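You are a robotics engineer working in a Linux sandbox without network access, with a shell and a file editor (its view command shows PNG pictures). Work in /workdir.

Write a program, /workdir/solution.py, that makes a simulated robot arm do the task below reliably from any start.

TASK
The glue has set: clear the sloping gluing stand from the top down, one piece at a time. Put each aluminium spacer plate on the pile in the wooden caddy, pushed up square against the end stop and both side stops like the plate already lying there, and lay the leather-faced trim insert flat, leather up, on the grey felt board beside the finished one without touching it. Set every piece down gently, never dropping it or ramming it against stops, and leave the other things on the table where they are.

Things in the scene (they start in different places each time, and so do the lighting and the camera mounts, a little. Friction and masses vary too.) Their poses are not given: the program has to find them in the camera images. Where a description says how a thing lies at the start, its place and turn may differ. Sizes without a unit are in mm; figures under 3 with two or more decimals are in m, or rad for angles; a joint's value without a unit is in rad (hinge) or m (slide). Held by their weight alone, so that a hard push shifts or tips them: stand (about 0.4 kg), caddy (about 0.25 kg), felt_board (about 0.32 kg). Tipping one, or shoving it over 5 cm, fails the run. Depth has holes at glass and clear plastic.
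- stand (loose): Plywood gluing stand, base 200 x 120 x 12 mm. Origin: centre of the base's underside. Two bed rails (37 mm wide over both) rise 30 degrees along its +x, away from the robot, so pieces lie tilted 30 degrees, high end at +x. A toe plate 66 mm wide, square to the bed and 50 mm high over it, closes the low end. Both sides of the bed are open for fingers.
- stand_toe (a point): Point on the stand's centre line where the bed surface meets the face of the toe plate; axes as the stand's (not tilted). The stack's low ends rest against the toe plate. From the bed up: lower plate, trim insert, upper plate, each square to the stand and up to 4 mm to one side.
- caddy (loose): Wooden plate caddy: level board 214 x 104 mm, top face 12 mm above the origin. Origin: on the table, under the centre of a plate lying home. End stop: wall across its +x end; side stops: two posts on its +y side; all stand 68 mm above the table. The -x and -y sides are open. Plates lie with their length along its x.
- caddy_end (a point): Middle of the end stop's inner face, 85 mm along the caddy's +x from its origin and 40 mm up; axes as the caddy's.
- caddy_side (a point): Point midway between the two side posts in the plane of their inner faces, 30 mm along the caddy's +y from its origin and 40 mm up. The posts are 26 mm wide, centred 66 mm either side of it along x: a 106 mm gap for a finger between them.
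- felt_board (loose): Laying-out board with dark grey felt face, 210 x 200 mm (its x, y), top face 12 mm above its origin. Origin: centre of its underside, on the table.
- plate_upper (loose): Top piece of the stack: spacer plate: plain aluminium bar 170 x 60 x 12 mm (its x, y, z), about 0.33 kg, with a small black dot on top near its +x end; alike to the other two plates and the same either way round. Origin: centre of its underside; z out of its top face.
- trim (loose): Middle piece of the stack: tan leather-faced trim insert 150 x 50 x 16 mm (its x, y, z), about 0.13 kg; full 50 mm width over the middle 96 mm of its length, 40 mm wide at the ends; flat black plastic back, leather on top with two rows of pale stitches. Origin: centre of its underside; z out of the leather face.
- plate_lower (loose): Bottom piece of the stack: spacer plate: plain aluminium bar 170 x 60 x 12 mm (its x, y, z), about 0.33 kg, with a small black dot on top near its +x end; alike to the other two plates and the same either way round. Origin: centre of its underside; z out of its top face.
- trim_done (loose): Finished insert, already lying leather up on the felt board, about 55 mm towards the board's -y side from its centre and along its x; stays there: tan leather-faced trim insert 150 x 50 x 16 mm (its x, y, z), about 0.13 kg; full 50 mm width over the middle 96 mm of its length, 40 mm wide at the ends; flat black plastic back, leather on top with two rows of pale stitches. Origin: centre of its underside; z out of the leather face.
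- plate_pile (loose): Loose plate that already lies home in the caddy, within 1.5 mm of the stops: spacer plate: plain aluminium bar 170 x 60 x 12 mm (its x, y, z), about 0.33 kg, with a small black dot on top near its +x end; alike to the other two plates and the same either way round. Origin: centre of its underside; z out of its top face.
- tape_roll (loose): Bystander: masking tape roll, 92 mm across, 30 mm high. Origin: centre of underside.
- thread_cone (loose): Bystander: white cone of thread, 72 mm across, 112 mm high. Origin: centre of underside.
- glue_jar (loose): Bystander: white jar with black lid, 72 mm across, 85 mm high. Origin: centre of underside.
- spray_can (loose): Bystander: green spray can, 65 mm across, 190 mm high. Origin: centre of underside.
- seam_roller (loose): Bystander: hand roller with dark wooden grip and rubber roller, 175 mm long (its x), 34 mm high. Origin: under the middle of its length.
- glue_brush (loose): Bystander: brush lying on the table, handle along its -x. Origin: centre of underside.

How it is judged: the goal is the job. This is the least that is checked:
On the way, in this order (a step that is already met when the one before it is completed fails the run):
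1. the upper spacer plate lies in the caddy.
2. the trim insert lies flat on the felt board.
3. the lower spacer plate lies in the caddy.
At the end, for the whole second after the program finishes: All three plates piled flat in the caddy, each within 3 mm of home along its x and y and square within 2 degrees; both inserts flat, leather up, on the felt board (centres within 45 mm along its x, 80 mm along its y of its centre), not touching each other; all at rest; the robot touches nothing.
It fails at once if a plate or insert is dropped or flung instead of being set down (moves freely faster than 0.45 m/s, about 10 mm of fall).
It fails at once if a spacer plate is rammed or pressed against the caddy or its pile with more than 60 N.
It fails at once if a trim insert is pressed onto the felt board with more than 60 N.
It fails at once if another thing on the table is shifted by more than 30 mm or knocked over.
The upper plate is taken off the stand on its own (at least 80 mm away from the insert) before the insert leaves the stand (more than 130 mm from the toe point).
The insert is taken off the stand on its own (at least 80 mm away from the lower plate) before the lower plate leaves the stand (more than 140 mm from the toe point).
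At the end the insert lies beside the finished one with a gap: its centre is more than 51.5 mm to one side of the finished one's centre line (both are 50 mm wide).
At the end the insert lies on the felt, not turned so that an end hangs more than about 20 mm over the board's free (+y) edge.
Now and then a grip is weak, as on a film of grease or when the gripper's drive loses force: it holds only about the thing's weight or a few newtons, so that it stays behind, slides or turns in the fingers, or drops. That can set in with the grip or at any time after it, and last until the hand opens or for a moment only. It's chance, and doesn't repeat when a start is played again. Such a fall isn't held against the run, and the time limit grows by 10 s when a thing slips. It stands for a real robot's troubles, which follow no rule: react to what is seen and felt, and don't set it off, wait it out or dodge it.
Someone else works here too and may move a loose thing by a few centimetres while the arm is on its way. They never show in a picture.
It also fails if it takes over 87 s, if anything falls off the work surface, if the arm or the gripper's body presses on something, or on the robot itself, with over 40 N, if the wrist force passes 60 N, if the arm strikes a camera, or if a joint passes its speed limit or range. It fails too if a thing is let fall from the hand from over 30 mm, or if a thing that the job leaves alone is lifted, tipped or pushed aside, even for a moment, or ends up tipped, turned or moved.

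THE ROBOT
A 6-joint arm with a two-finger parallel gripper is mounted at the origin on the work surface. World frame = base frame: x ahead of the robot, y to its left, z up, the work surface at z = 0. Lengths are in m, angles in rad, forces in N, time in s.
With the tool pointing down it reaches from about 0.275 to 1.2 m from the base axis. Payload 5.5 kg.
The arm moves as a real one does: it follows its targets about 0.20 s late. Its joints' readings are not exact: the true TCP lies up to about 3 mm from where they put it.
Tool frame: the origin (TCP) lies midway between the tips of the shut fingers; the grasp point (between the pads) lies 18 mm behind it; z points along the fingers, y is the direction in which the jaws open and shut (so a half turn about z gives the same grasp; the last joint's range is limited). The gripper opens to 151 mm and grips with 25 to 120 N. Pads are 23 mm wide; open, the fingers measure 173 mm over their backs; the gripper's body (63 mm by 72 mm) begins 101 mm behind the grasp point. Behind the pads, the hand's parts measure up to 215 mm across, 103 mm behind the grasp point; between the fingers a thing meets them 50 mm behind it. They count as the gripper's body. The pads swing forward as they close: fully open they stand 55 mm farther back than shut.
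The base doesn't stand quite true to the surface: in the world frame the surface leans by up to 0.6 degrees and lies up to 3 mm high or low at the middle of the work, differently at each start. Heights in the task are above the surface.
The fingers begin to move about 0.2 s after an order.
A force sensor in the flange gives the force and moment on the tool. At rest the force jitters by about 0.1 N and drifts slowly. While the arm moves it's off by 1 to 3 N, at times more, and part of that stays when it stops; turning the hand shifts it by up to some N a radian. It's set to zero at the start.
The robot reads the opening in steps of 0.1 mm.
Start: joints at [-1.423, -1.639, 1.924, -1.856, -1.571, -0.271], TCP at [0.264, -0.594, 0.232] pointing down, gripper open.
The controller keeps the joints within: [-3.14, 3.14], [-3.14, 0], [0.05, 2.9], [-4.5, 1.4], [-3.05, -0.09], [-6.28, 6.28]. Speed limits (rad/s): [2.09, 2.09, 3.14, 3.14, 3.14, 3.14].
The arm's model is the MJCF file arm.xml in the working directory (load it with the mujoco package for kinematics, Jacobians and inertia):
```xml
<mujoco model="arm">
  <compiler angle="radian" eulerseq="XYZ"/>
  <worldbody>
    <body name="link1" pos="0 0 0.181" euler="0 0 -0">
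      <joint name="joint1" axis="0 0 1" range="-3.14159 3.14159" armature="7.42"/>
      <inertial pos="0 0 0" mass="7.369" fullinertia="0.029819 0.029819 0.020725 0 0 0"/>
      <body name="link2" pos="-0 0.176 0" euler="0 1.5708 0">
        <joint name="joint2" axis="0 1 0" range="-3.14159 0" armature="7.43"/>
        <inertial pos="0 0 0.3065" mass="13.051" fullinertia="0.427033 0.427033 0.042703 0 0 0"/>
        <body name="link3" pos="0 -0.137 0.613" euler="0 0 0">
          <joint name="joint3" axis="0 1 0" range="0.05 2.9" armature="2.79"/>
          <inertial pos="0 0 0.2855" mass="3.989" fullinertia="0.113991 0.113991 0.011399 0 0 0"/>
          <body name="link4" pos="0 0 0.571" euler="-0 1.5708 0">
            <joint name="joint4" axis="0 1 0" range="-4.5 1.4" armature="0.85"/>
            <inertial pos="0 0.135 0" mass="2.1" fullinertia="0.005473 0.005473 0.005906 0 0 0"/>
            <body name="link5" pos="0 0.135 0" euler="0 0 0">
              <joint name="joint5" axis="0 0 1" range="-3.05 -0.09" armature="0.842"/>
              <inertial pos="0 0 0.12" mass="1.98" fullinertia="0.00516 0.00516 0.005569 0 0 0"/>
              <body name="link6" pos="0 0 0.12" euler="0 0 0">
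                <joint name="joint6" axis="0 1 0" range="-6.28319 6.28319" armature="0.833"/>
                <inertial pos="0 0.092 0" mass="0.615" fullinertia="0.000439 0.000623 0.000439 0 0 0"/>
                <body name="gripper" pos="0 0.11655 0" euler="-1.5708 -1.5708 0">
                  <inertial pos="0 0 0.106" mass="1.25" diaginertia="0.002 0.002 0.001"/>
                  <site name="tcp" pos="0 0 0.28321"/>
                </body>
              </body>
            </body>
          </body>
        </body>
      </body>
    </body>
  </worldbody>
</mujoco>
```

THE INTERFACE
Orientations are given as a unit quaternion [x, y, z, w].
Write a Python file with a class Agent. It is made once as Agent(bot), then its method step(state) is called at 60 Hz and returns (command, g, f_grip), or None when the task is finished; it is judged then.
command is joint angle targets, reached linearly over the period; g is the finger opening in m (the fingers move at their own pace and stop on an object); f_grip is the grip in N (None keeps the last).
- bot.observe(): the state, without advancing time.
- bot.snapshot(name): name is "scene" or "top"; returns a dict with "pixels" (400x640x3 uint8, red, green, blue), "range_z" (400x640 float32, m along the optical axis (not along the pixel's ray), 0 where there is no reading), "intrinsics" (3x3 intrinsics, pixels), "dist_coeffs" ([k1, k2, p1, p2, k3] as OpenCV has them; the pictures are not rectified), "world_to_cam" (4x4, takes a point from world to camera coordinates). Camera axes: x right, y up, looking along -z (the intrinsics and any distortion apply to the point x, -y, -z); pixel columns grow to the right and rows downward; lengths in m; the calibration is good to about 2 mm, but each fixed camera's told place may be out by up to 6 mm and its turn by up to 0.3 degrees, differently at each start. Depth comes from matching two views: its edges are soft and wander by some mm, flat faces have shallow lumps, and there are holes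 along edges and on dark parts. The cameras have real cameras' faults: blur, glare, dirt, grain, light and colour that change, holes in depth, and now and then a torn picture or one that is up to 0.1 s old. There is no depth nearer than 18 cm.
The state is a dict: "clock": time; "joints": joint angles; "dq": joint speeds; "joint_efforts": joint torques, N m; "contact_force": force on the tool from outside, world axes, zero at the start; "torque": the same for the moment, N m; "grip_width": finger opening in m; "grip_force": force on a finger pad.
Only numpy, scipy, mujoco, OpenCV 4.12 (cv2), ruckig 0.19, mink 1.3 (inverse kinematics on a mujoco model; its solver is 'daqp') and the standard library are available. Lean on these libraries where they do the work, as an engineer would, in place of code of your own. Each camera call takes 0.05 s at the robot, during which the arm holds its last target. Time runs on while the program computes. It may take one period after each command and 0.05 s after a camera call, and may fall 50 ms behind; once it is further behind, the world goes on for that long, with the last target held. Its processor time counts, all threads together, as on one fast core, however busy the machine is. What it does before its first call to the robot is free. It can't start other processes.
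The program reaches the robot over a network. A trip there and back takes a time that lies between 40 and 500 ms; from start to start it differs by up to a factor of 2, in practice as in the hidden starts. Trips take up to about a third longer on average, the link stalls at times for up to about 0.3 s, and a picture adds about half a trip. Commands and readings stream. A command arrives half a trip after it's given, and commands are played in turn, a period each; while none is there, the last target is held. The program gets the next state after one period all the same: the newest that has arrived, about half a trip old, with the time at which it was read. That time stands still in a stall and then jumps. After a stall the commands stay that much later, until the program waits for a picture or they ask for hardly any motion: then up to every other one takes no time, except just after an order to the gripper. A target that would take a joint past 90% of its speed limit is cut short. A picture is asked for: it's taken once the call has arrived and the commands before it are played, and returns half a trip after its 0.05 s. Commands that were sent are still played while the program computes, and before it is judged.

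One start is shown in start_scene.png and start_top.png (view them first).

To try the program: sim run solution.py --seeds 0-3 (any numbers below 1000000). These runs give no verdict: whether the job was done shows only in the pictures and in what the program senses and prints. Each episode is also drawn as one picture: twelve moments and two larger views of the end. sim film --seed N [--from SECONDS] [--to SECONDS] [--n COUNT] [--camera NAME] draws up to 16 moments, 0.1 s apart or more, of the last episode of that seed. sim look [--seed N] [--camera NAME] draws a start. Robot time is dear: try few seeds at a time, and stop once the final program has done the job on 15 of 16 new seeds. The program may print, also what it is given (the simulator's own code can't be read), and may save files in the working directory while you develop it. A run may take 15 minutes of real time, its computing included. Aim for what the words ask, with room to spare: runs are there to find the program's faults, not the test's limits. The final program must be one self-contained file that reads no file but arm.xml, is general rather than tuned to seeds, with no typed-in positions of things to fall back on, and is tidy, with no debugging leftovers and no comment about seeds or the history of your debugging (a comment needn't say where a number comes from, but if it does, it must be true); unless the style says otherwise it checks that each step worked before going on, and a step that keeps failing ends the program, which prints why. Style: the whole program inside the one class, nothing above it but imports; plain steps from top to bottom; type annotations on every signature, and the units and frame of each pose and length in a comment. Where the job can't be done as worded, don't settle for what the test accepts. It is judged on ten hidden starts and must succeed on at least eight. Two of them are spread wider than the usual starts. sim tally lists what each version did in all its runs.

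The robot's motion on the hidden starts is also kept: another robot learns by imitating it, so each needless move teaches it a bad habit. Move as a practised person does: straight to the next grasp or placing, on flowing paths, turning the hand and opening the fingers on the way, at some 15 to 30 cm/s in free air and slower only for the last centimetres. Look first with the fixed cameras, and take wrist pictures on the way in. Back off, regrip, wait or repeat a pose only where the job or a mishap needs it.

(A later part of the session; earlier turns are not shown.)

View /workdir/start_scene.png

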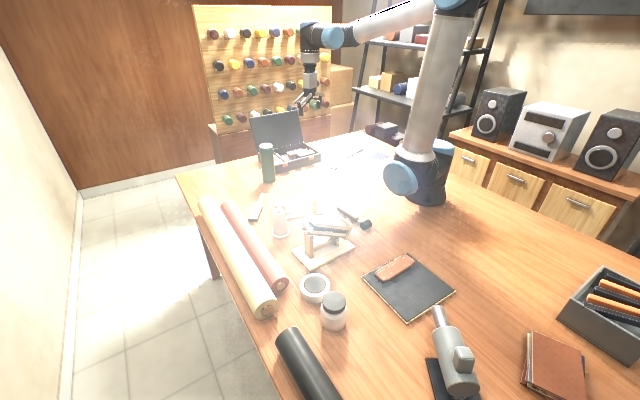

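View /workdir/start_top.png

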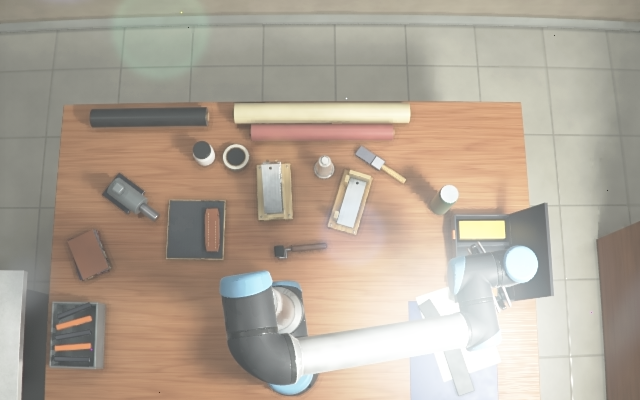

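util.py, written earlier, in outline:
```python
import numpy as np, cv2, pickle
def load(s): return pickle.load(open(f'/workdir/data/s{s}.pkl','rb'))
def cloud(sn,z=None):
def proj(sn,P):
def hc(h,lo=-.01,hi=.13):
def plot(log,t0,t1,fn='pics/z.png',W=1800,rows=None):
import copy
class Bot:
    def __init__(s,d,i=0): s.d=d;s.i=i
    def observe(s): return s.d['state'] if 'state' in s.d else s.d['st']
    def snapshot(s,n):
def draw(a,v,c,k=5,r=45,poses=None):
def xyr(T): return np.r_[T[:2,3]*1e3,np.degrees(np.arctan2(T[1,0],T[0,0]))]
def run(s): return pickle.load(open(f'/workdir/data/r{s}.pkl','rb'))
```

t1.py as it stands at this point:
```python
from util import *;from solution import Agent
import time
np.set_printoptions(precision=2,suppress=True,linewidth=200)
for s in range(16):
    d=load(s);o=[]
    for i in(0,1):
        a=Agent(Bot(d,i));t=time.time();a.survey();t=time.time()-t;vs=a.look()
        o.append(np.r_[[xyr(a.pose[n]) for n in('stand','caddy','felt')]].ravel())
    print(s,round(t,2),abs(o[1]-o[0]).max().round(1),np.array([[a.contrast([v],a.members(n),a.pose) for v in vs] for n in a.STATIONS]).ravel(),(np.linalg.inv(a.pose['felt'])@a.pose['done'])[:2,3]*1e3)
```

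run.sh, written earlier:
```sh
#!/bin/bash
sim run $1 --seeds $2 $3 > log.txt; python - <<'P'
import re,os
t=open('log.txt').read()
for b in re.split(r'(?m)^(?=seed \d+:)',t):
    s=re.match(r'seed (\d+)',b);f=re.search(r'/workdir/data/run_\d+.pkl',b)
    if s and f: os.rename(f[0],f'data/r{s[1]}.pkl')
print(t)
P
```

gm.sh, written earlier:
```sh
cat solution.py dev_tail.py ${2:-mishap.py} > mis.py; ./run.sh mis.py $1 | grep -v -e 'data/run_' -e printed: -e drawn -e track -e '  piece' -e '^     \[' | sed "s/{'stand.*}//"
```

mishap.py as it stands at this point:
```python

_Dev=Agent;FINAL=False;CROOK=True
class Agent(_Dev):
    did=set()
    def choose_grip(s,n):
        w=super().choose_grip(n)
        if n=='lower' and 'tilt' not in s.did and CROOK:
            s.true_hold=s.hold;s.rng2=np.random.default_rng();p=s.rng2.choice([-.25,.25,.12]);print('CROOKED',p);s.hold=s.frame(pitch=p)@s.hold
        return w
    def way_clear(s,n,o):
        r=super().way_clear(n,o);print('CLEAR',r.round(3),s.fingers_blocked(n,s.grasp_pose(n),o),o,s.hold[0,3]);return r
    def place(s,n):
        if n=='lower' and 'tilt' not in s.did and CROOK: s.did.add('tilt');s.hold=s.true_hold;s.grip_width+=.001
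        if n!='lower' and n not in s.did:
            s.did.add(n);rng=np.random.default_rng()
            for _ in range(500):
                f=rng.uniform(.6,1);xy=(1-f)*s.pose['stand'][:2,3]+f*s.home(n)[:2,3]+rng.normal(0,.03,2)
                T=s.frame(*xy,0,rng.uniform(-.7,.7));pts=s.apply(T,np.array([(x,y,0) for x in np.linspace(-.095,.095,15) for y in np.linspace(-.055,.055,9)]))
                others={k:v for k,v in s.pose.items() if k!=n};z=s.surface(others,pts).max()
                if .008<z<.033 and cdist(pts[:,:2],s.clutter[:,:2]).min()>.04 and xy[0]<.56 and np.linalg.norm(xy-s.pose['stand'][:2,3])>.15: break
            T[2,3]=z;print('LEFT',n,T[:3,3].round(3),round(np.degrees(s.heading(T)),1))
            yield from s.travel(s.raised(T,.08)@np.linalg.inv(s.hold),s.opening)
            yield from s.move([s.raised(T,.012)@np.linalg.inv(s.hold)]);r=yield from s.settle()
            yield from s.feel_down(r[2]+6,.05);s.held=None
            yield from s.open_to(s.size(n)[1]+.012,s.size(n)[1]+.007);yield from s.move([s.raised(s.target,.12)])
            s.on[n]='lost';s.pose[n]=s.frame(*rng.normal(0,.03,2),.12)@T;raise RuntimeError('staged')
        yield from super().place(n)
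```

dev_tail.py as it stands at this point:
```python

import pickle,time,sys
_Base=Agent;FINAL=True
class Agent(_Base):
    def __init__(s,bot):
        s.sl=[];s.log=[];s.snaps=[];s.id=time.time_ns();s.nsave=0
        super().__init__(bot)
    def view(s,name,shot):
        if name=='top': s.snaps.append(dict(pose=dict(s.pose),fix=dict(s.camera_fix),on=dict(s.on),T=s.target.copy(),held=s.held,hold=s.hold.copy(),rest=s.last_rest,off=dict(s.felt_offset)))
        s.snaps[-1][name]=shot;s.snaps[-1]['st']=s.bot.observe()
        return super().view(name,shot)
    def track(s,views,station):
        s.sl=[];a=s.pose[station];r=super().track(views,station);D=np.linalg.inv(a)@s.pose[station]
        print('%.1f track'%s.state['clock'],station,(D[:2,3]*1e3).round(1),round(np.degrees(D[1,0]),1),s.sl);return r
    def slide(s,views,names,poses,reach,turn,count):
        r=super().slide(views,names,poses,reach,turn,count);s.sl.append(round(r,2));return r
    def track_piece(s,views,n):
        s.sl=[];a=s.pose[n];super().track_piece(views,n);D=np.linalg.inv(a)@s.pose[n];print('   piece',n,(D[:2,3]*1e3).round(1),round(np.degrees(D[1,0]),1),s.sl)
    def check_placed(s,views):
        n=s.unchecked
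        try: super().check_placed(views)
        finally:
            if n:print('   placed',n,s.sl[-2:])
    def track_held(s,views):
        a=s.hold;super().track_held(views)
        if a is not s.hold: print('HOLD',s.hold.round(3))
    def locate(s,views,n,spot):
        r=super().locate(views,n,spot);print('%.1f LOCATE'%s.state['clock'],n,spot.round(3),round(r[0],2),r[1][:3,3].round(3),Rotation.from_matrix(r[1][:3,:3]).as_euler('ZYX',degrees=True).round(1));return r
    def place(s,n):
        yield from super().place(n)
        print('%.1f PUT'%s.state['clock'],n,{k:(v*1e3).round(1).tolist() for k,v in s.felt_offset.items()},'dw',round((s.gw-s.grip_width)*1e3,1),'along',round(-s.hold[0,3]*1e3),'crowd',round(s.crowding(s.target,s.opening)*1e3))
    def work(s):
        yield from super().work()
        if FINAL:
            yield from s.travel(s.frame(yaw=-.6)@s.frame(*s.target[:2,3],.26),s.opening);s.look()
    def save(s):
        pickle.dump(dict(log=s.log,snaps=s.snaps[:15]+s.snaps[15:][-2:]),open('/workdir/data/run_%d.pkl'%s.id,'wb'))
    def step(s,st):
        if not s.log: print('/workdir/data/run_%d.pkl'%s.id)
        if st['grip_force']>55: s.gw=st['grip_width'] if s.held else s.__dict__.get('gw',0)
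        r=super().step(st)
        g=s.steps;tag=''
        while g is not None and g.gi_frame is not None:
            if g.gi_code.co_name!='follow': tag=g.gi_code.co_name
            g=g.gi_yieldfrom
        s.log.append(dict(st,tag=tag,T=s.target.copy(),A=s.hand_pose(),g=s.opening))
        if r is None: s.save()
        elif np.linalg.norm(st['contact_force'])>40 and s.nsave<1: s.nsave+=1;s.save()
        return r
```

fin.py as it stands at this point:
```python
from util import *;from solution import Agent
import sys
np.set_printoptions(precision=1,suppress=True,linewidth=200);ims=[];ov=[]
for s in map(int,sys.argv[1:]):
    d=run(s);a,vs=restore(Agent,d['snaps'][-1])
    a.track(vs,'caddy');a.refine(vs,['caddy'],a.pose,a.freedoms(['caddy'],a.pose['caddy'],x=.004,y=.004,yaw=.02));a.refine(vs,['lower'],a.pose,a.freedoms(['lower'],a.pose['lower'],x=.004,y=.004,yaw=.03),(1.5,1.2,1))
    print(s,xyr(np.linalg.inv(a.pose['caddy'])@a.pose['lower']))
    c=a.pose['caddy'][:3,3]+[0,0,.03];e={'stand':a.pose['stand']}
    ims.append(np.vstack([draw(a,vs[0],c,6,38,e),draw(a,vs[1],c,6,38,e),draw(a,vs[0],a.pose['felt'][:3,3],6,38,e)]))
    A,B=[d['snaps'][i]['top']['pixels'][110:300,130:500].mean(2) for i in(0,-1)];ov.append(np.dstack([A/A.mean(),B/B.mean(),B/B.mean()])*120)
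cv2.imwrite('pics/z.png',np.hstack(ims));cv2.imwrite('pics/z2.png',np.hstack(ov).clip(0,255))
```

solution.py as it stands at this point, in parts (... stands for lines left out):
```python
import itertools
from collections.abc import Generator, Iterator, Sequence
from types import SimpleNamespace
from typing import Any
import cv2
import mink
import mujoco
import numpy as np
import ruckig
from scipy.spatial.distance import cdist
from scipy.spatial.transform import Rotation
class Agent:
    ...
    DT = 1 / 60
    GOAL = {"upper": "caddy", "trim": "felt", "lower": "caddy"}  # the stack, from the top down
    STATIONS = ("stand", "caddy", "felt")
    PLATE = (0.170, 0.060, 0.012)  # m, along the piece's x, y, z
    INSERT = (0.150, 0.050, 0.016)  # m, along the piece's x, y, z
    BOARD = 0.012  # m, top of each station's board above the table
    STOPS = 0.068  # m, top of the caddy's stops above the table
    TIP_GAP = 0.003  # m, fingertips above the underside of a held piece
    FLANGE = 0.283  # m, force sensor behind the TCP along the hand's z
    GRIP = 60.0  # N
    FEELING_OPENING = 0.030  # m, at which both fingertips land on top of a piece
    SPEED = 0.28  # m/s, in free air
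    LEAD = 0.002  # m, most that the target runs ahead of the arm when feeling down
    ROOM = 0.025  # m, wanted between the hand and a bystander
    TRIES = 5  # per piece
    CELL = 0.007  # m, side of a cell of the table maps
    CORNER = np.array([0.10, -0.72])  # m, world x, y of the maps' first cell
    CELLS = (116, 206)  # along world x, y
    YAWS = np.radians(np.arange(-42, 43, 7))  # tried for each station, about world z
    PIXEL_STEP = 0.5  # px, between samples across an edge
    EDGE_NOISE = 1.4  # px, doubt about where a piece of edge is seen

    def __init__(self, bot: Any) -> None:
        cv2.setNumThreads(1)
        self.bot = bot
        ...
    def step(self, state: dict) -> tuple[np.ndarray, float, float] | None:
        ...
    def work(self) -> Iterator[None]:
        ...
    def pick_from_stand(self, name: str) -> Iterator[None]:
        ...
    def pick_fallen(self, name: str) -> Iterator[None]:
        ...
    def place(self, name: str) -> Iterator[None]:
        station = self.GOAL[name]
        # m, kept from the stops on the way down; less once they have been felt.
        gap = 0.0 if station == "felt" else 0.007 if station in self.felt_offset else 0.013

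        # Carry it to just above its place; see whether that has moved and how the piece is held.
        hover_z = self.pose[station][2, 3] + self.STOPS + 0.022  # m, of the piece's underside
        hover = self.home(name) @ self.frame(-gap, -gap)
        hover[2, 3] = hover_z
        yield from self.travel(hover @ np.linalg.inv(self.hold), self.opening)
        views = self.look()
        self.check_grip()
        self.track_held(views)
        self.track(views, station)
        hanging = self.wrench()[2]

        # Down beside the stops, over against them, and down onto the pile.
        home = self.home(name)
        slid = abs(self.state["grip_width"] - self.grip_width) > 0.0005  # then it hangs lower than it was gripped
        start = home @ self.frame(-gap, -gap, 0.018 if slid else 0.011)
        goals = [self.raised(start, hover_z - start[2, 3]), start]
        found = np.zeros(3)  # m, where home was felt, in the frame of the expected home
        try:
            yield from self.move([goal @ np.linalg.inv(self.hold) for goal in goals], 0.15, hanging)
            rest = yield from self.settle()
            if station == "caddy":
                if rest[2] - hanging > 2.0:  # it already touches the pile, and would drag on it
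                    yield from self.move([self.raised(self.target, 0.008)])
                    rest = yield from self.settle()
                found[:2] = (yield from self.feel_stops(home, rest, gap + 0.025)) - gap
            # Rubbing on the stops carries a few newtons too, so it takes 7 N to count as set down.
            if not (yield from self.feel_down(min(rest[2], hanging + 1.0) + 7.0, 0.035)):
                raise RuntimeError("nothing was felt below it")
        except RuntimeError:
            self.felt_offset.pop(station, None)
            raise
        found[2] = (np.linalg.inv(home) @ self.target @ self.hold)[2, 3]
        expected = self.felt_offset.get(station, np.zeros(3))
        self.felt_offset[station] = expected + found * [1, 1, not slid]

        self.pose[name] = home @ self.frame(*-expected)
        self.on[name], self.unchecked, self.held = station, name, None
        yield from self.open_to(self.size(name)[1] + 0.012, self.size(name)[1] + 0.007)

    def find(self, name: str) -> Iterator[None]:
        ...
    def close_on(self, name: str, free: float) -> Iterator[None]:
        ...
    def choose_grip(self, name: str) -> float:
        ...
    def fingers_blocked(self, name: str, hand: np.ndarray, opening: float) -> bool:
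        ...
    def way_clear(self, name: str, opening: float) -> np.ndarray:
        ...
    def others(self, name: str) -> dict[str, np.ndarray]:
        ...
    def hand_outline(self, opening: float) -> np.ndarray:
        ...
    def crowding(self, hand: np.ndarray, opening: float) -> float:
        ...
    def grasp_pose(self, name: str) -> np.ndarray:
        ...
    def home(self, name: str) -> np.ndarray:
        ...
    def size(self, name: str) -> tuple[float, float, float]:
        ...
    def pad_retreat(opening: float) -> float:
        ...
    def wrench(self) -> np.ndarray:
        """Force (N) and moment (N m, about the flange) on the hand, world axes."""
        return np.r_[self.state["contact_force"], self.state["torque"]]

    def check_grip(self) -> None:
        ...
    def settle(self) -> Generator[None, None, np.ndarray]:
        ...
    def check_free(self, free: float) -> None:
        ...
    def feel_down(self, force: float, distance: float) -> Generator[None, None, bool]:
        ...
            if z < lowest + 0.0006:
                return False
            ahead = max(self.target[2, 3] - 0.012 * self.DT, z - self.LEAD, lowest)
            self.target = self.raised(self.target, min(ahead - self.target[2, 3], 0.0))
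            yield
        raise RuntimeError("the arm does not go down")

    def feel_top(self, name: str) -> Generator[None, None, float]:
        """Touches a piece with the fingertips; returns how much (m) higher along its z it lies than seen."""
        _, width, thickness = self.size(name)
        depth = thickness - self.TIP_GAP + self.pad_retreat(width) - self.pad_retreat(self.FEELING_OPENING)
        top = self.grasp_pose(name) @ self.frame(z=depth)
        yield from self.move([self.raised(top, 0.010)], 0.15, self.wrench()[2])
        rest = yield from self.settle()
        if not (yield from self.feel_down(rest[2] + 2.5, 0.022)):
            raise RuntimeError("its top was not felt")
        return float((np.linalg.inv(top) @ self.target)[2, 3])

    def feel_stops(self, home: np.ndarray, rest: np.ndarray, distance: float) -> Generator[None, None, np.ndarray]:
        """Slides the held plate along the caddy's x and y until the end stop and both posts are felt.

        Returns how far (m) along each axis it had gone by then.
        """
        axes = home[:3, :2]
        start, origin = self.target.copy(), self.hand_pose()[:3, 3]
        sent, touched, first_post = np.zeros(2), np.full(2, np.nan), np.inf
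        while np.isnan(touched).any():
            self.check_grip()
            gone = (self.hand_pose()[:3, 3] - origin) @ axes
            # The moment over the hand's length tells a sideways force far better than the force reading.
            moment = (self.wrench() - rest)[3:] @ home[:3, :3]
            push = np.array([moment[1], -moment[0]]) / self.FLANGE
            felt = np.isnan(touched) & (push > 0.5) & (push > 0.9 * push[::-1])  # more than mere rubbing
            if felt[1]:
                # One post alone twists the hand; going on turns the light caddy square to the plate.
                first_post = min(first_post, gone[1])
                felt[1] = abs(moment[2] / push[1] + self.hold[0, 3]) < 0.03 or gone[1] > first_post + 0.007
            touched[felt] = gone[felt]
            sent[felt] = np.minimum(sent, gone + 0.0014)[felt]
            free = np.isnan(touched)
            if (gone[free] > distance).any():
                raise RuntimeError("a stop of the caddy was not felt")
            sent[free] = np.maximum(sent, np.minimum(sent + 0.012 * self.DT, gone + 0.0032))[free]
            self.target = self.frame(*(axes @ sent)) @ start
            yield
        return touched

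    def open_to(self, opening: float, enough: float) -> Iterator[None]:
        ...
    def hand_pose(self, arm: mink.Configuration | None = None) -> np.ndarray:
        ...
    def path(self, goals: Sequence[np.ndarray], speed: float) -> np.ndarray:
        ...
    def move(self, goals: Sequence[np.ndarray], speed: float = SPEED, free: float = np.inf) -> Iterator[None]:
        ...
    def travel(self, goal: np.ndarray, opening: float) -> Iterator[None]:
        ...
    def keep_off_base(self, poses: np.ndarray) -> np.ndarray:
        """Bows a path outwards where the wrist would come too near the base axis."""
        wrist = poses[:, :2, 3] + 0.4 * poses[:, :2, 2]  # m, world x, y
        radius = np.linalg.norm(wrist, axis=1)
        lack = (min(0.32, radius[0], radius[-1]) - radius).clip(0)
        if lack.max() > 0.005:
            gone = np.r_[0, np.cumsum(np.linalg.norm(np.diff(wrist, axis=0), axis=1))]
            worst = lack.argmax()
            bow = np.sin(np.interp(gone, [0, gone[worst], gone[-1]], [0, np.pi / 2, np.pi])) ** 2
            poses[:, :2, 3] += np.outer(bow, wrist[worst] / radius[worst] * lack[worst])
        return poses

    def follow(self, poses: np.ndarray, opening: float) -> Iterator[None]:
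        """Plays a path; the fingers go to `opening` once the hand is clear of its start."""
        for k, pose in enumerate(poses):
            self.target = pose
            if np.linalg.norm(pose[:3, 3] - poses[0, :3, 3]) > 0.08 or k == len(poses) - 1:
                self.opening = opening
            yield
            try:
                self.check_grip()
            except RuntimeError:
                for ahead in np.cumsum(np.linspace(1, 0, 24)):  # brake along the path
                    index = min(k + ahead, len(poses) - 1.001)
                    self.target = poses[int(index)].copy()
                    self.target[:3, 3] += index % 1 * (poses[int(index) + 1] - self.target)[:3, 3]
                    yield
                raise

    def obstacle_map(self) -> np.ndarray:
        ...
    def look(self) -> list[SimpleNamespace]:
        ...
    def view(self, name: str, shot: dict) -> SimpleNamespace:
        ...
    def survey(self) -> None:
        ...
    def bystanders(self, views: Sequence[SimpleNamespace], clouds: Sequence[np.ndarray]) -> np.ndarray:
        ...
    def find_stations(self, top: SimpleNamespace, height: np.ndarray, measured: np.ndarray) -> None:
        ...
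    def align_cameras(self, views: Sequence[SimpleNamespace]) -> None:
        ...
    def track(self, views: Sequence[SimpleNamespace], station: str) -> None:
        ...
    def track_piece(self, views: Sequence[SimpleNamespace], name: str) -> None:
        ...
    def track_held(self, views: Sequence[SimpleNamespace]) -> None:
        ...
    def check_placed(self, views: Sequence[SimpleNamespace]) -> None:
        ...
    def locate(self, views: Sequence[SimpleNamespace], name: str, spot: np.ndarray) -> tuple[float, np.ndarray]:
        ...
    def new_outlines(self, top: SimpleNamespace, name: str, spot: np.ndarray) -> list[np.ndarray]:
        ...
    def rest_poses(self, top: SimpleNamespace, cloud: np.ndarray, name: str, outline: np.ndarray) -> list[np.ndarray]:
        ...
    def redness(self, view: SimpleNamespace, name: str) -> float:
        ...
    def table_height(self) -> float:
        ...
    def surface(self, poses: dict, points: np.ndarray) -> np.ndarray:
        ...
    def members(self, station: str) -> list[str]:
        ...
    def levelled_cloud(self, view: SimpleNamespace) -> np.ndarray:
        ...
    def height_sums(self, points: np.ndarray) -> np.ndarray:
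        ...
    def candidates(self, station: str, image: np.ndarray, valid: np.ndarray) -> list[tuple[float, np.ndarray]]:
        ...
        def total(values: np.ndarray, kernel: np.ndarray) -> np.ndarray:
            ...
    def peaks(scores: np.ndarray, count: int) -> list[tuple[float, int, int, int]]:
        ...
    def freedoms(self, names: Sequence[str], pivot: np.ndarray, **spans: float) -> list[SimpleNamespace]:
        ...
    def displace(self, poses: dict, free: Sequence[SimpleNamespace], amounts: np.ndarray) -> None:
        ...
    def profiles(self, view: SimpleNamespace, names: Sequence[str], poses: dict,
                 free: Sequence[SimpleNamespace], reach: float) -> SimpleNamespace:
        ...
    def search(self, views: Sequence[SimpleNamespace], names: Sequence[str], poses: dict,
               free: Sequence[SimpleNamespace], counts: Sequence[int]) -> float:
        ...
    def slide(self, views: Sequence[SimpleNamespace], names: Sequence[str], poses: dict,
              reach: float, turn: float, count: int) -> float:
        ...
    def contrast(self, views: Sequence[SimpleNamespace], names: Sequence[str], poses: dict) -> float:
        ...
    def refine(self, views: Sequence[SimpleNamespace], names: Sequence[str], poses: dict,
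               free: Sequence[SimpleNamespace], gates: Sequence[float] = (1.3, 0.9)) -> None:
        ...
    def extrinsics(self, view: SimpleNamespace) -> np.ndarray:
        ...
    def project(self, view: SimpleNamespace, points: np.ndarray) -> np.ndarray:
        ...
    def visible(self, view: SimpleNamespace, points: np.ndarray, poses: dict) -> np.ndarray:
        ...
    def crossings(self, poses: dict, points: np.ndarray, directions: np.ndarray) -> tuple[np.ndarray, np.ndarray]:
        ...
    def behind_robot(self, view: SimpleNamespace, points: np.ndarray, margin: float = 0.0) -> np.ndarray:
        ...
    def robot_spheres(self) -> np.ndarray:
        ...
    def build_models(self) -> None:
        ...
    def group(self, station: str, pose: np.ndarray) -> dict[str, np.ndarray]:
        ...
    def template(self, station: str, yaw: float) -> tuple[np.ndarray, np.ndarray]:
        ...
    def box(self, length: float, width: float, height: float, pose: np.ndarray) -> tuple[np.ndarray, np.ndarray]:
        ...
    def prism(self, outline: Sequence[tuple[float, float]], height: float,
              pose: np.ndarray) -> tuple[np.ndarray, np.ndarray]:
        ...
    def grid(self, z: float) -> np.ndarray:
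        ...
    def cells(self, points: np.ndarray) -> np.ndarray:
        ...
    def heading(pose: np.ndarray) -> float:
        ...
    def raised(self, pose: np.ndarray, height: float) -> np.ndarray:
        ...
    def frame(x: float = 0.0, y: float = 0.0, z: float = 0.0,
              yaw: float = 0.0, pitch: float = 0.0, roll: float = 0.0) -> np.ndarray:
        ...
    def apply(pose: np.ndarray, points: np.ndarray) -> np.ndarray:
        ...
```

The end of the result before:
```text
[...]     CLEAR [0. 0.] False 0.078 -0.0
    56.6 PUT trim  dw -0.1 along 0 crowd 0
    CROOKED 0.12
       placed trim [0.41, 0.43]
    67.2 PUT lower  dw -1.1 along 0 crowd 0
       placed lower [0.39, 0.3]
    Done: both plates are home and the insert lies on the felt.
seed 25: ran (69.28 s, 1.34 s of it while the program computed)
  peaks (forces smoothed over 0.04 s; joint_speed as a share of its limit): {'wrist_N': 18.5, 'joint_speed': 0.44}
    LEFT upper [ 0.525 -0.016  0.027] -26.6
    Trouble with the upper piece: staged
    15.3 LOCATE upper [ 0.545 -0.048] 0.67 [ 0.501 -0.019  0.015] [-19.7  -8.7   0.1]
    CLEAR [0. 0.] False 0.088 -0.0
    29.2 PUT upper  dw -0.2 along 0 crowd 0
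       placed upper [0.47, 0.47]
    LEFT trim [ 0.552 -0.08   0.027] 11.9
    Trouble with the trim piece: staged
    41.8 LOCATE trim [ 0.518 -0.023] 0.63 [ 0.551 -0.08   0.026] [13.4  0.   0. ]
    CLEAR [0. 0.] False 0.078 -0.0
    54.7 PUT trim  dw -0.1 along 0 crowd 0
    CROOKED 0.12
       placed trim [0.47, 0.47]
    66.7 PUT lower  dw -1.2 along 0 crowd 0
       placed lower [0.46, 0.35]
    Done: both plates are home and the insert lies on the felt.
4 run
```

```bash
cd /workdir; cat > t7.py <<'E'
from util import *;from solution import Agent
import mink
np.set_printoptions(precision=2,suppress=True,linewidth=200)
lim=np.array([2.09,2.09,3.14,3.14,3.14,3.14]);d=load(4)
for sx,sy,yaw in[(.5,0,0),(.46,0,.4),(.46,0,-.4),(.43,0,0),(.4,0,0),(.4,-.2,-.5),(.36,.3,.5),(.36,-.35,-.5),(.36,-.35,.5),(.42,.15,.3),(.7,.4,.5)]:
    a=Agent(Bot(d));a.pose={};a.on={}
    for st,T in(('stand',a.frame(sx,sy,0,yaw)),('caddy',a.frame(.42,.38 if sy<.1 else -.35)),('felt',a.frame(.6,-.35 if sy>-.1 else 0))):
        g=a.group(st,T);a.pose.update(g);a.on.update({n:st for n in g if n!=st})
    def w():
        a.choose_grip('lower');yield from a.travel(a.raised(a.grasp_pose('lower'),.06),.08);yield from a.move([a.grasp_pose('lower')]);yield from a.travel(a.raised(a.home('lower'),.07),.08)
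    a.steps=w();Q=[];E=[]
    while (r:=a.step(dict(d['state'],joints=a.arm.q))) is not None: Q.append(r[0]);E.append(np.abs(a.hand_pose(a.arm)-a.target).max())
    Q=np.array(Q);print(sx,sy,yaw,len(Q),'speed',abs(np.diff(Q,axis=0)).max(0)*60/lim,'err',round(max(E),4),Q.min(0),Q.max(0))
ims=[]
for s in(24,25):
    L=run(s)['log'];t=L[-1]['clock'];plot(L,t-7,t,'pics/z2.png',W=900);ims.append(cv2.imread('pics/z2.png'))
cv2.imwrite('pics/z2.png',np.hstack(ims))
E
python t7.py
```

View /workdir/pics/z2.png

```text
0.5 0 0 366 speed [0.49 0.22 0.14 0.21 0.17 0.29] err 0.0 [-1.42 -2.34  1.92 -2.56 -1.61 -0.67] [ 0.42 -1.64  2.73 -1.86 -1.26  0.42]
0.46 0 0.4 367 speed [0.67 0.27 0.15 0.19 0.22 0.53] err 0.0 [-1.42 -2.41  1.92 -2.12 -1.58 -1.28] [ 0.42 -1.64  2.7  -1.8  -1.07  0.42]
0.46 0 -0.4 361 speed [0.45 0.23 0.15 0.21 0.09 0.17] err 0.0 [-1.42 -2.37  1.92 -2.64 -1.68 -0.4 ] [ 0.42 -1.64  2.75 -1.86 -1.41  0.42]
0.43 0 0 359 speed [0.73 0.35 0.15 0.16 0.24 0.44] err 0.0 [-1.42 -2.62  1.92 -2.14 -1.61 -0.87] [ 0.42 -1.64  2.78 -1.81 -1.18  0.42]
0.4 0 0 358 speed [0.92 0.47 0.16 0.32 0.29 0.57] err 0.0 [-1.42 -2.82  1.92 -2.12 -1.61 -1.04] [ 0.42 -1.64  2.77 -1.62 -1.13  0.42]
0.4 -0.2 -0.5 366 speed [0.54 0.3  0.18 0.17 0.15 0.25] err 0.0 [-1.42 -2.53  1.92 -2.31 -1.64 -0.64] [ 0.42 -1.64  2.77 -1.86 -1.24  0.42]
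0.36 0.3 0.5 478 speed [0.51 0.23 0.14 0.26 0.09 0.22] err 0.0 [-1.42 -2.53  1.92 -2.56 -1.57 -1.06] [ 0.15 -1.64  2.76 -1.77 -1.26 -0.27]
0.36 -0.35 -0.5 359 speed [0.48 0.34 0.23 0.2  0.17 0.24] err 0.0 [-1.52 -2.35  1.92 -2.38 -1.62 -0.96] [ 0.42 -1.64  2.69 -1.86 -1.13  0.42]
0.36 -0.35 0.5 398 speed [0.53 0.27 0.12 0.18 0.12 0.41] err 0.0 [-1.55 -2.32  1.92 -2.12 -1.57 -2.1 ] [ 0.42 -1.64  2.43 -1.64 -1.11  0.42]
0.42 0.15 0.3 416 speed [0.41 0.25 0.14 0.22 0.09 0.22] err 0.0 [-1.42 -2.57  1.92 -2.31 -1.57 -1.05] [-0.4  -1.64  2.78 -1.73 -1.21 -0.27]
0.7 0.4 0.5 540 speed [0.3  0.19 0.11 0.14 0.05 0.12] err 0.0 [-1.42 -2.13  1.92 -2.88 -1.57 -1.02] [ 0.24 -1.44  2.41 -1.86 -1.36 -0.18]
```

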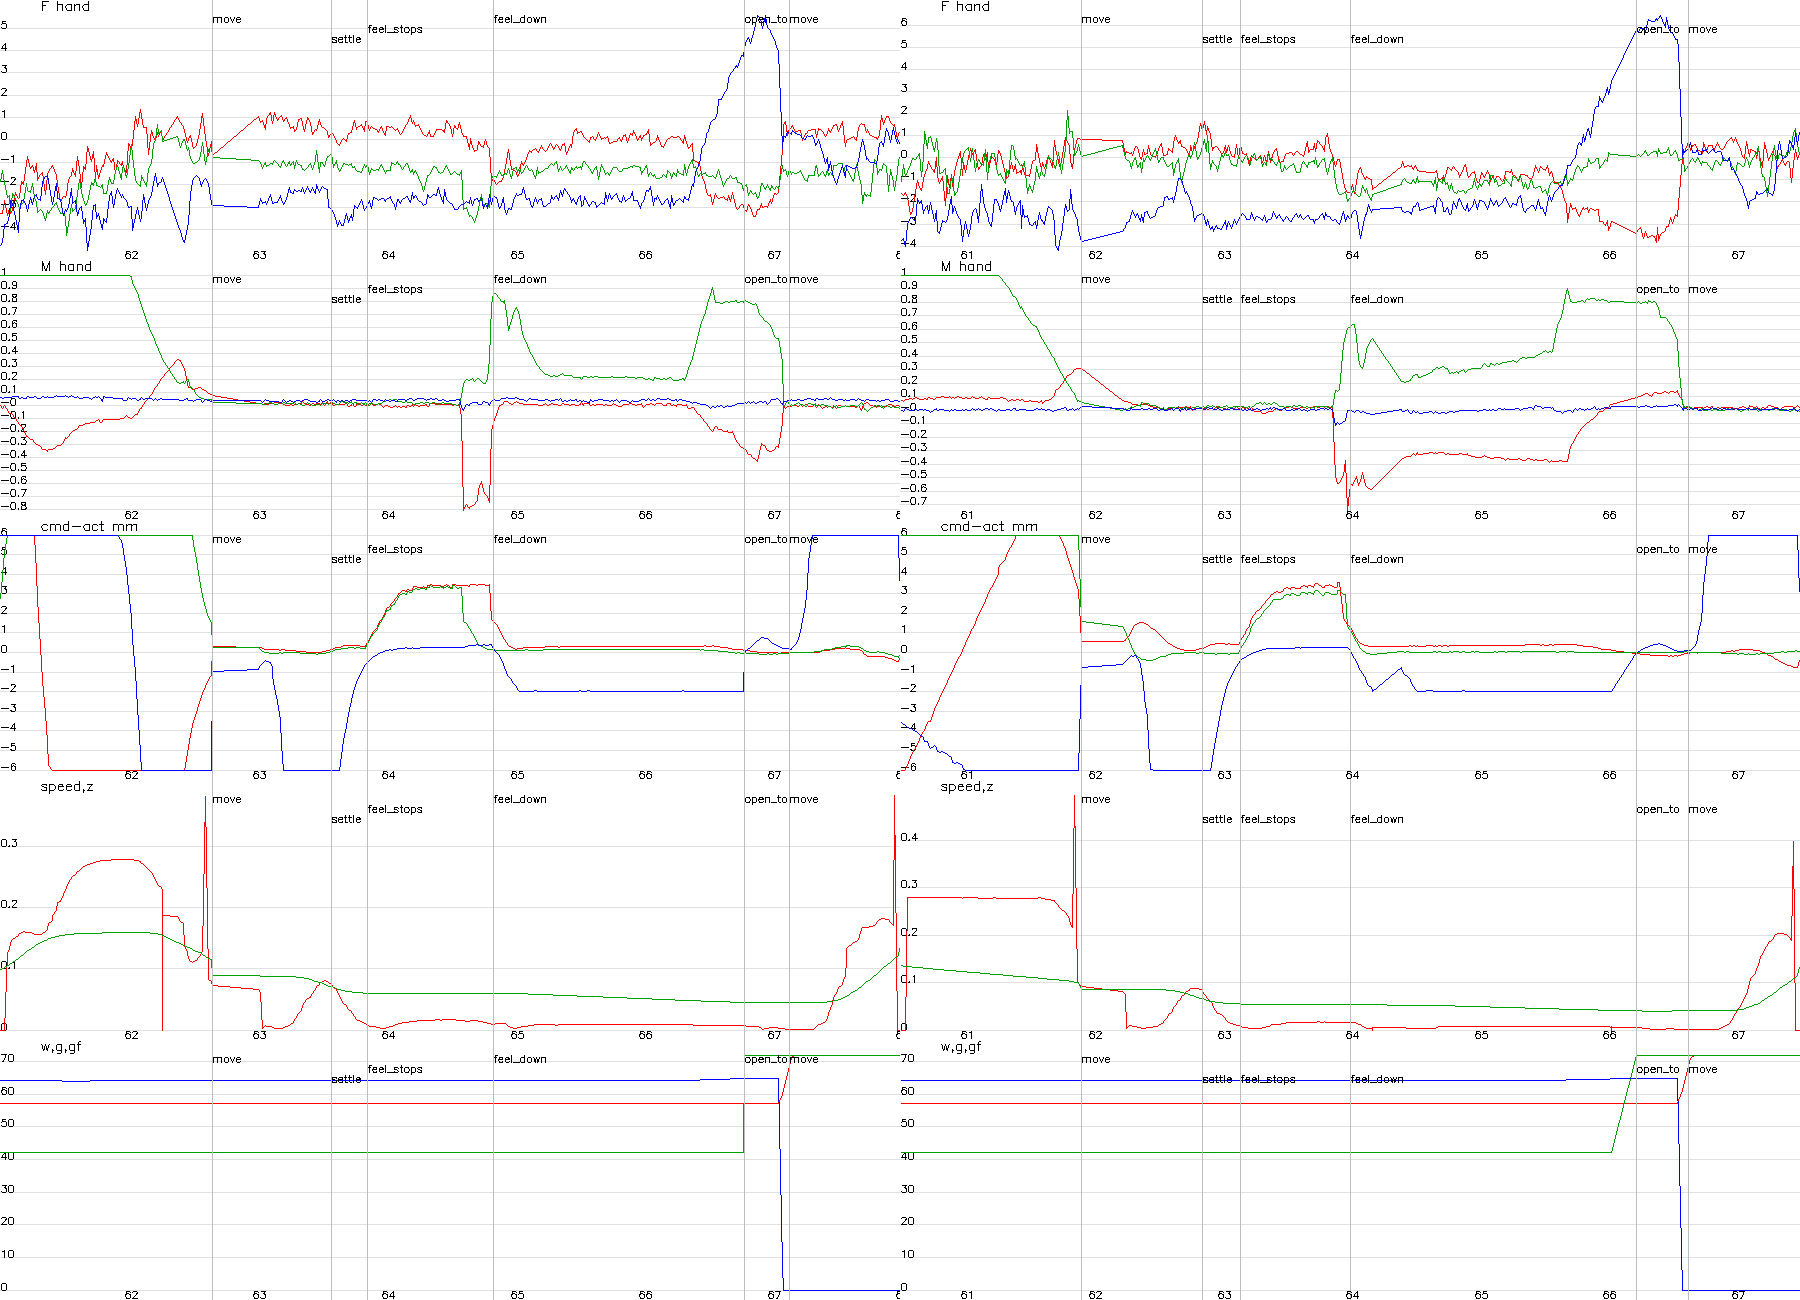

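```bash
cd /workdir; python - <<'E'
s=open('solution.py').read()
def rep(a,b):
    global s
    assert s.count(a)==1,(s.count(a),a);s=s.replace(a,b)
def between(a,b,new):
    global s
    i=s.index(a);j=s.index(b,i);s=s[:i]+new+s[j:]
rep("    FLANGE = 0.283  # m, force sensor behind the TCP along the hand's z\n","    WRIST = 0.40  # m along the hand's z, from the TCP to the wrist, about which moments are read\n")
rep("self.FLANGE","self.WRIST")
rep("(push > 0.5)","(push > 0.38)")
rep("< 0.03 or gone[1]","< 0.042 or gone[1]")
rep("(N m, about the flange)","(N m, about the wrist)")
rep("poses[:, :2, 3] + 0.4 * poses","poses[:, :2, 3] + self.WRIST * poses")
between("            # Rubbing on the stops carries","        except RuntimeError:\n            self.felt_offset.pop","            yield from self.set_down(rest)\n")
rep("    def feel_top(",'''    def set_down(self, rest: np.ndarray) -> Iterator[None]:
        """Lowers the held piece until it lies flat; `rest` is the wrench while it hangs free."""
        # Rubbing on the stops carries a few newtons too, so it takes 7 N to count as down.
        if not (yield from self.feel_down(rest[2] + 7.0, 0.035)):
            raise RuntimeError("nothing was felt below it")
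        force, moment = (self.wrench() - rest).reshape(2, 3) @ self.target[:3, :3]  # hand frame
        support = -(moment[1] + self.WRIST * force[0]) / force[2] - self.hold[0, 3]  # m, along the piece's x
        if abs(support) > 0.05:  # only one end is down: going on turns it flat between the pads
            yield from self.feel_down(rest[2] + 18.0, 0.015)

    def feel_top(''')
rep("np.arange(-42, 43, 7)","np.arange(-49, 50, 7)")
open('solution.py','w').write(s)
s=open('dev_tail.py').read()
s=s.replace("    def save(","""    def feel_down(s,f,d):
        if d==.015: print('   END CONTACT')
        return (yield from super().feel_down(f,d))
    def save(""")
open('dev_tail.py','w').write(s)
s=open('mishap.py').read()
i=s.index("            for _ in range(500)");j=s.index("            T[2,3]=z")
s=s[:i]+"""            k=rng.integers(3);print('KIND',k)
            if n=='trim': T=s.home(n)@s.frame(rng.uniform(-.02,.02),rng.uniform(-.03,0),0,rng.uniform(-.2,.2));z=s.pose['felt'][2,3]+.028
            else:
                T=s.home(n)@[s.frame(-.013,-.013,0,.04),s.frame(-.02,-.025,0,-.15),s.frame(.012,-.012,0,pitch=-.24)][k];z=T[2,3]+(.028 if k==2 else 0)
"""+s[j:]
s=s.replace("[-.25,.25,.12]","[-.1,.1]")
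open('mishap2.py','w').write(s)
E
cat solution.py > sv.py; cat >> sv.py <<'E'

import pickle,time
_B=Agent
class Agent(_B):
    def view(s,n,shot): s.__dict__.setdefault('sh',{'state':s.state}).setdefault(n,[]).append(shot);return super().view(n,shot)
    def work(s):
        try: s.survey()
        finally:
            f='/workdir/data/run_%d.pkl'%time.time_ns();pickle.dump(s.sh,open(f,'wb'));print(f)
        yield
E
./run.sh sv.py 100-139 | grep -i -e stop -e error; for i in $(seq 100 139); do mv data/r$i.pkl data/s$i.pkl; done
cat > t1.py <<'E'
from util import *;from solution import Agent
np.set_printoptions(precision=0,suppress=True,linewidth=200)
for s in range(100,140):
    d=load(s);a=Agent(Bot(d));a.survey();vs=a.look();a.choose_grip('lower');inv=np.linalg.inv
    c=[a.crowding(a.grasp_pose('lower'),.088),a.crowding(a.home('upper')@inv(a.hold),.072)];a.choose_grip('trim');c+=[a.crowding(a.home('trim')@inv(a.hold),.062)]
    print(s,len(d['top']),100*np.array([[a.contrast([v],a.members(n),a.pose) for v in vs] for n in a.STATIONS]).ravel(),np.ravel([xyr(a.pose[n]) for n in a.STATIONS]),np.array(c)*1e3)
E
export OPENBLAS_NUM_THREADS=1; python t1.py;  bash gm.sh 26-29 mishap2.py
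```

```text
100 1 [37. 33. 63. 37. 44. 18.] [ 465. -315.  -16.  532.  -27.   14.  595.  241.   -6.] [0. 0. 0.]
101 1 [51. 35. 56. 37. 56. 39.] [ 483. -276.    3.  449.  295.   -5.  557.  100.    6.] [0. 0. 0.]
102 1 [40. 30. 61. 27. 61. 43.] [ 530.  321.   -9.  557. -245.   -6.  503.   80.    9.] [0. 0. 0.]
103 1 [46. 31. 52. 27. 51. 40.] [ 404.  292.   14.  434. -242.  -15.  587.   66.    1.] [0. 0. 0.]
104 1 [49. 37. 56. 34. 57. 35.] [ 632.   22.  -13.  563. -250.   -3.  451.  398.    1.] [0. 0. 0.]
105 1 [39. 32. 56. 37. 48. 38.] [ 512.  159.    0.  584.  -95.    1.  541. -346.    6.] [0. 0. 0.]
106 1 [48. 30. 60. 33. 55. 29.] [ 407. -293.   -2.  501.  -19.  -11.  587.  244.  -12.] [0. 0. 0.]
107 1 [39. 33. 62. 34. 51. 29.] [ 423. -344.    8.  440.  186.   17.  581.  -98.   -8.] [0. 0. 0.]
108 1 [40. 38. 59. 33. 51. 32.] [ 549.   -5.   -6.  474.  266.  -16.  438. -336.   12.] [0. 0. 0.]
109 1 [51. 37. 67. 27. 57. 35.] [ 511. -333.   -6.  571.  -61.    0.  576.  177.    1.] [0. 0. 0.]
110 1 [46. 27. 61. 32. 65. 30.] [ 492. -306.    0.  594.  -29.    7.  453.  192.   -6.] [0. 0. 0.]
111 1 [44. 28. 59. 36. 54. 34.] [ 531. -367.    5.  587.  -93.   16.  532.  166.    6.] [0. 0. 0.]
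112 1 [42. 34. 60. 31. 63. 43.] [ 619.   39.  -17.  570. -242.   -8.  383.  358.    9.] [0. 0. 0.]
113 1 [47. 32. 63. 34. 54. 31.] [ 446.  284.    4.  426. -276.  -12.  533.  -31.    2.] [0. 0. 0.]
114 1 [32. 26. 52. 24. 32. 26.] [ 408.  301.    7.  474.    9.    0.  463. -334.  -14.] [0. 0. 0.]
115 1 [34. 34. 52. 40. 49. 26.] [ 460.  240.   11.  471. -304.   -3.  504.  -91.  -10.] [0. 0. 0.]
116 1 [51. 27. 49. 36. 63. 17.] [ 386. -337.   15.  398.  219.    1.  590.   -6.  -10.] [0. 0. 0.]
117 1 [50. 31. 53. 37. 32.  7.] [ 511. -102.   -5.  433.  178.   -4.  559. -348.   -6.] [0. 0. 0.]
Traceback (most recent call last):
  File "/workdir/t1.py", line 4, in <module>
    d=load(s);a=Agent(Bot(d));a.survey();vs=a.look();a.choose_grip('lower');inv=np.linalg.inv
                              ~~~~~~~~^^
  File "/workdir/solution.py", line 597, in survey
    raise RuntimeError("the stand, the caddy and the felt board cannot all be seen")
RuntimeError: the stand, the caddy and the felt board cannot all be seen
Traceback (most recent call last):
  File "<stdin>", line 5, in <module>
FileNotFoundError: [Errno 2] No such file or directory: '/workdir/data/run_1799217247230696585.pkl' -> 'data/r26.pkl'
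```

```bash
cd /workdir; grep -v -e 'data/run_' -e printed: -e drawn -e track -e '  piece' -e '^     \[' log.txt | sed "s/{'stand.*}//"; sed -i 's/if s and f:/if s and f and os.path.exists(f[0]):/' run.sh; python - <<'P'
import re,os
t=open('log.txt').read()
for b in re.split(r'(?m)^(?=seed \d+:)',t):
    s=re.match(r'seed (\d+)',b);f=re.search(r'/workdir/data/run_\d+.pkl',b)
    if s and f and os.path.exists(f[0]): os.rename(f[0],f'data/r{s[1]}.pkl')
from util import *;from solution import Agent
ims=[]
for s in(117,118):
    d=load(s);print(len(d['top']));a=Agent(Bot(d))
    try:a.survey()
    except Exception as e:print(e)
    vs=a.look();print([[round(a.contrast([v],a.members(n),a.pose),2) for v in vs] for n in a.STATIONS],[xyr(a.pose[n]).round() for n in a.STATIONS])
    ims.append(np.hstack([draw(a,v,[.5,0,0],3,150)[200:700] for v in vs]))
cv2.imwrite('pics/z.png',np.vstack(ims))
P
```

View /workdir/pics/z.png

```text
seed 26: stopped at 87.00 s: out of time (87.0 s, 1.82 s of it while the program computed)
  peaks (forces smoothed over 0.04 s; joint_speed as a share of its limit): {'wrist_N': 24.41, 'joint_speed': 0.51}
    KIND 1
    LEFT upper [ 0.566 -0.103  0.022] 2.4
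    Trouble with the upper piece: staged
    15.1 LOCATE upper [ 0.522 -0.087] 0.71 [ 0.564 -0.098  0.021] [3.2 0.  0. ]
    CLEAR [0. 0.] False 0.088 -0.0
    29.1 PUT upper  dw -0.3 along 0 crowd 0
       placed upper [0.49, 0.47]
    KIND 0
    LEFT trim [0.448 0.413 0.026] 10.4
    Trouble with the trim piece: staged
    44.8 LOCATE trim [0.438 0.456] 0.79 [0.448 0.416 0.009] [10.6  0.   0. ]
    CLEAR [0. 0.] False 0.078 -0.0
    58.4 PUT trim  dw -0.1 along 0 crowd 0
    CROOKED 0.1
       placed trim [0.4, 0.39]
       END CONTACT
    74.0 PUT lower  dw -1.7 along 0 crowd 0
       placed lower [0.02, 0.19]
    Trouble with the lower piece: the lower piece has not stayed in its place
    77.4 LOCATE lower [ 0.585 -0.071] 0.58 [ 0.627 -0.063  0.054] [ 11.8 -11.    0.6]
    CLEAR [0. 0.] False 0.088 0.012
seed 27: ran (61.32 s, 1.1 s of it while the program computed)
  peaks (forces smoothed over 0.04 s; joint_speed as a share of its limit): {'wrist_N': 27.22, 'joint_speed': 0.32}
    KIND 0
    LEFT upper [0.54  0.329 0.024] -8.1
    Trouble with the upper piece: it slipped out of the fingers
    19.6 PUT upper  dw -0.2 along 0 crowd 0
       placed upper [0.42, 0.42]
    KIND 2
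    LEFT trim [ 0.423 -0.232  0.026] -3.7
    Trouble with the trim piece: staged
    33.9 LOCATE trim [ 0.418 -0.211] 0.66 [ 0.426 -0.235  0.01 ] [-3.7  0.   0. ]
    CLEAR [0.002 0.035] True 0.078 -0.0
    48.6 PUT trim  dw -0.2 along 0 crowd 0
    CROOKED -0.1
       placed trim [0.4, 0.44]
    58.5 PUT lower  dw -1.2 along 0 crowd 0
       placed lower [0.37, 0.37]
    Done: both plates are home and the insert lies on the felt.
seed 28: ran (67.29 s, 1.42 s of it while the program computed)
  peaks (forces smoothed over 0.04 s; joint_speed as a share of its limit): {'wrist_N': 24.36, 'joint_speed': 0.49}
    KIND 0
    LEFT upper [ 0.415 -0.066  0.024] 10.5
    Trouble with the upper piece: staged
    14.1 LOCATE upper [ 0.447 -0.101] 0.81 [ 0.415 -0.059  0.023] [11.1  0.   0. ]
    CLEAR [0. 0.] False 0.088 -0.0
    27.3 PUT upper  dw -0.2 along 0 crowd 0
       placed upper [0.58, 0.56]
    KIND 0
    LEFT trim [0.404 0.362 0.028] 2.4
    Trouble with the trim piece: staged
    41.9 LOCATE trim [0.376 0.347] 0.73 [0.387 0.365 0.011] [6.6 0.  0. ]
    CLEAR [0. 0.] False 0.078 -0.0
    53.8 PUT trim  dw -0.2 along 0 crowd 0
    CROOKED -0.1
       placed trim [0.4, 0.4]
    64.7 PUT lower  dw -1.2 along 0 crowd 0
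       placed lower [0.35, 0.35]
    Done: both plates are home and the insert lies on the felt.
seed 29: ran (71.29 s, 1.52 s of it while the program computed)
  peaks (forces smoothed over 0.04 s; joint_speed as a share of its limit): {'wrist_N': 27.82, 'joint_speed': 0.42}
    KIND 1
    LEFT upper [0.529 0.225 0.021] 8.1
    Trouble with the upper piece: staged
    16.0 LOCATE upper [0.546 0.202] 0.81 [0.53  0.223 0.02 ] [8.7 0.  0. ]
    CLEAR [0. 0.] False 0.088 -0.0
    30.7 PUT upper  dw -0.2 along 0 crowd 0
       placed upper [0.49, 0.49]
    KIND 1
    LEFT trim [ 0.509 -0.288  0.029] -5.2
    Trouble with the trim piece: staged
    44.4 LOCATE trim [ 0.479 -0.269] 0.68 [ 0.5   -0.288  0.013] [-3.8  0.   0. ]
    CLEAR [0.001 0.02 ] True 0.078 -0.0
    57.6 PUT trim  dw -0.1 along 0 crowd 0
    CROOKED -0.1
       placed trim [0.37, 0.42]
       END CONTACT
    68.7 PUT lower  dw -1.2 along 0 crowd 0
       placed lower [0.42, 0.42]
    Done: both plates are home and the insert lies on the felt.
4 run
1
[[0.5, 0.31], [0.53, 0.37], [0.32, 0.07]] [array([ 511., -102.,   -5.]), array([433., 178.,  -4.]), array([ 559., -348.,   -6.])]
3
the stand, the caddy and the felt board cannot all be seen
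[[0.54, 0.29], [0.6, 0.37], [0.06, 0.04]] [array([523., -18., -10.]), array([444., 232.,  15.]), array([595., 542.,  57.])]
```

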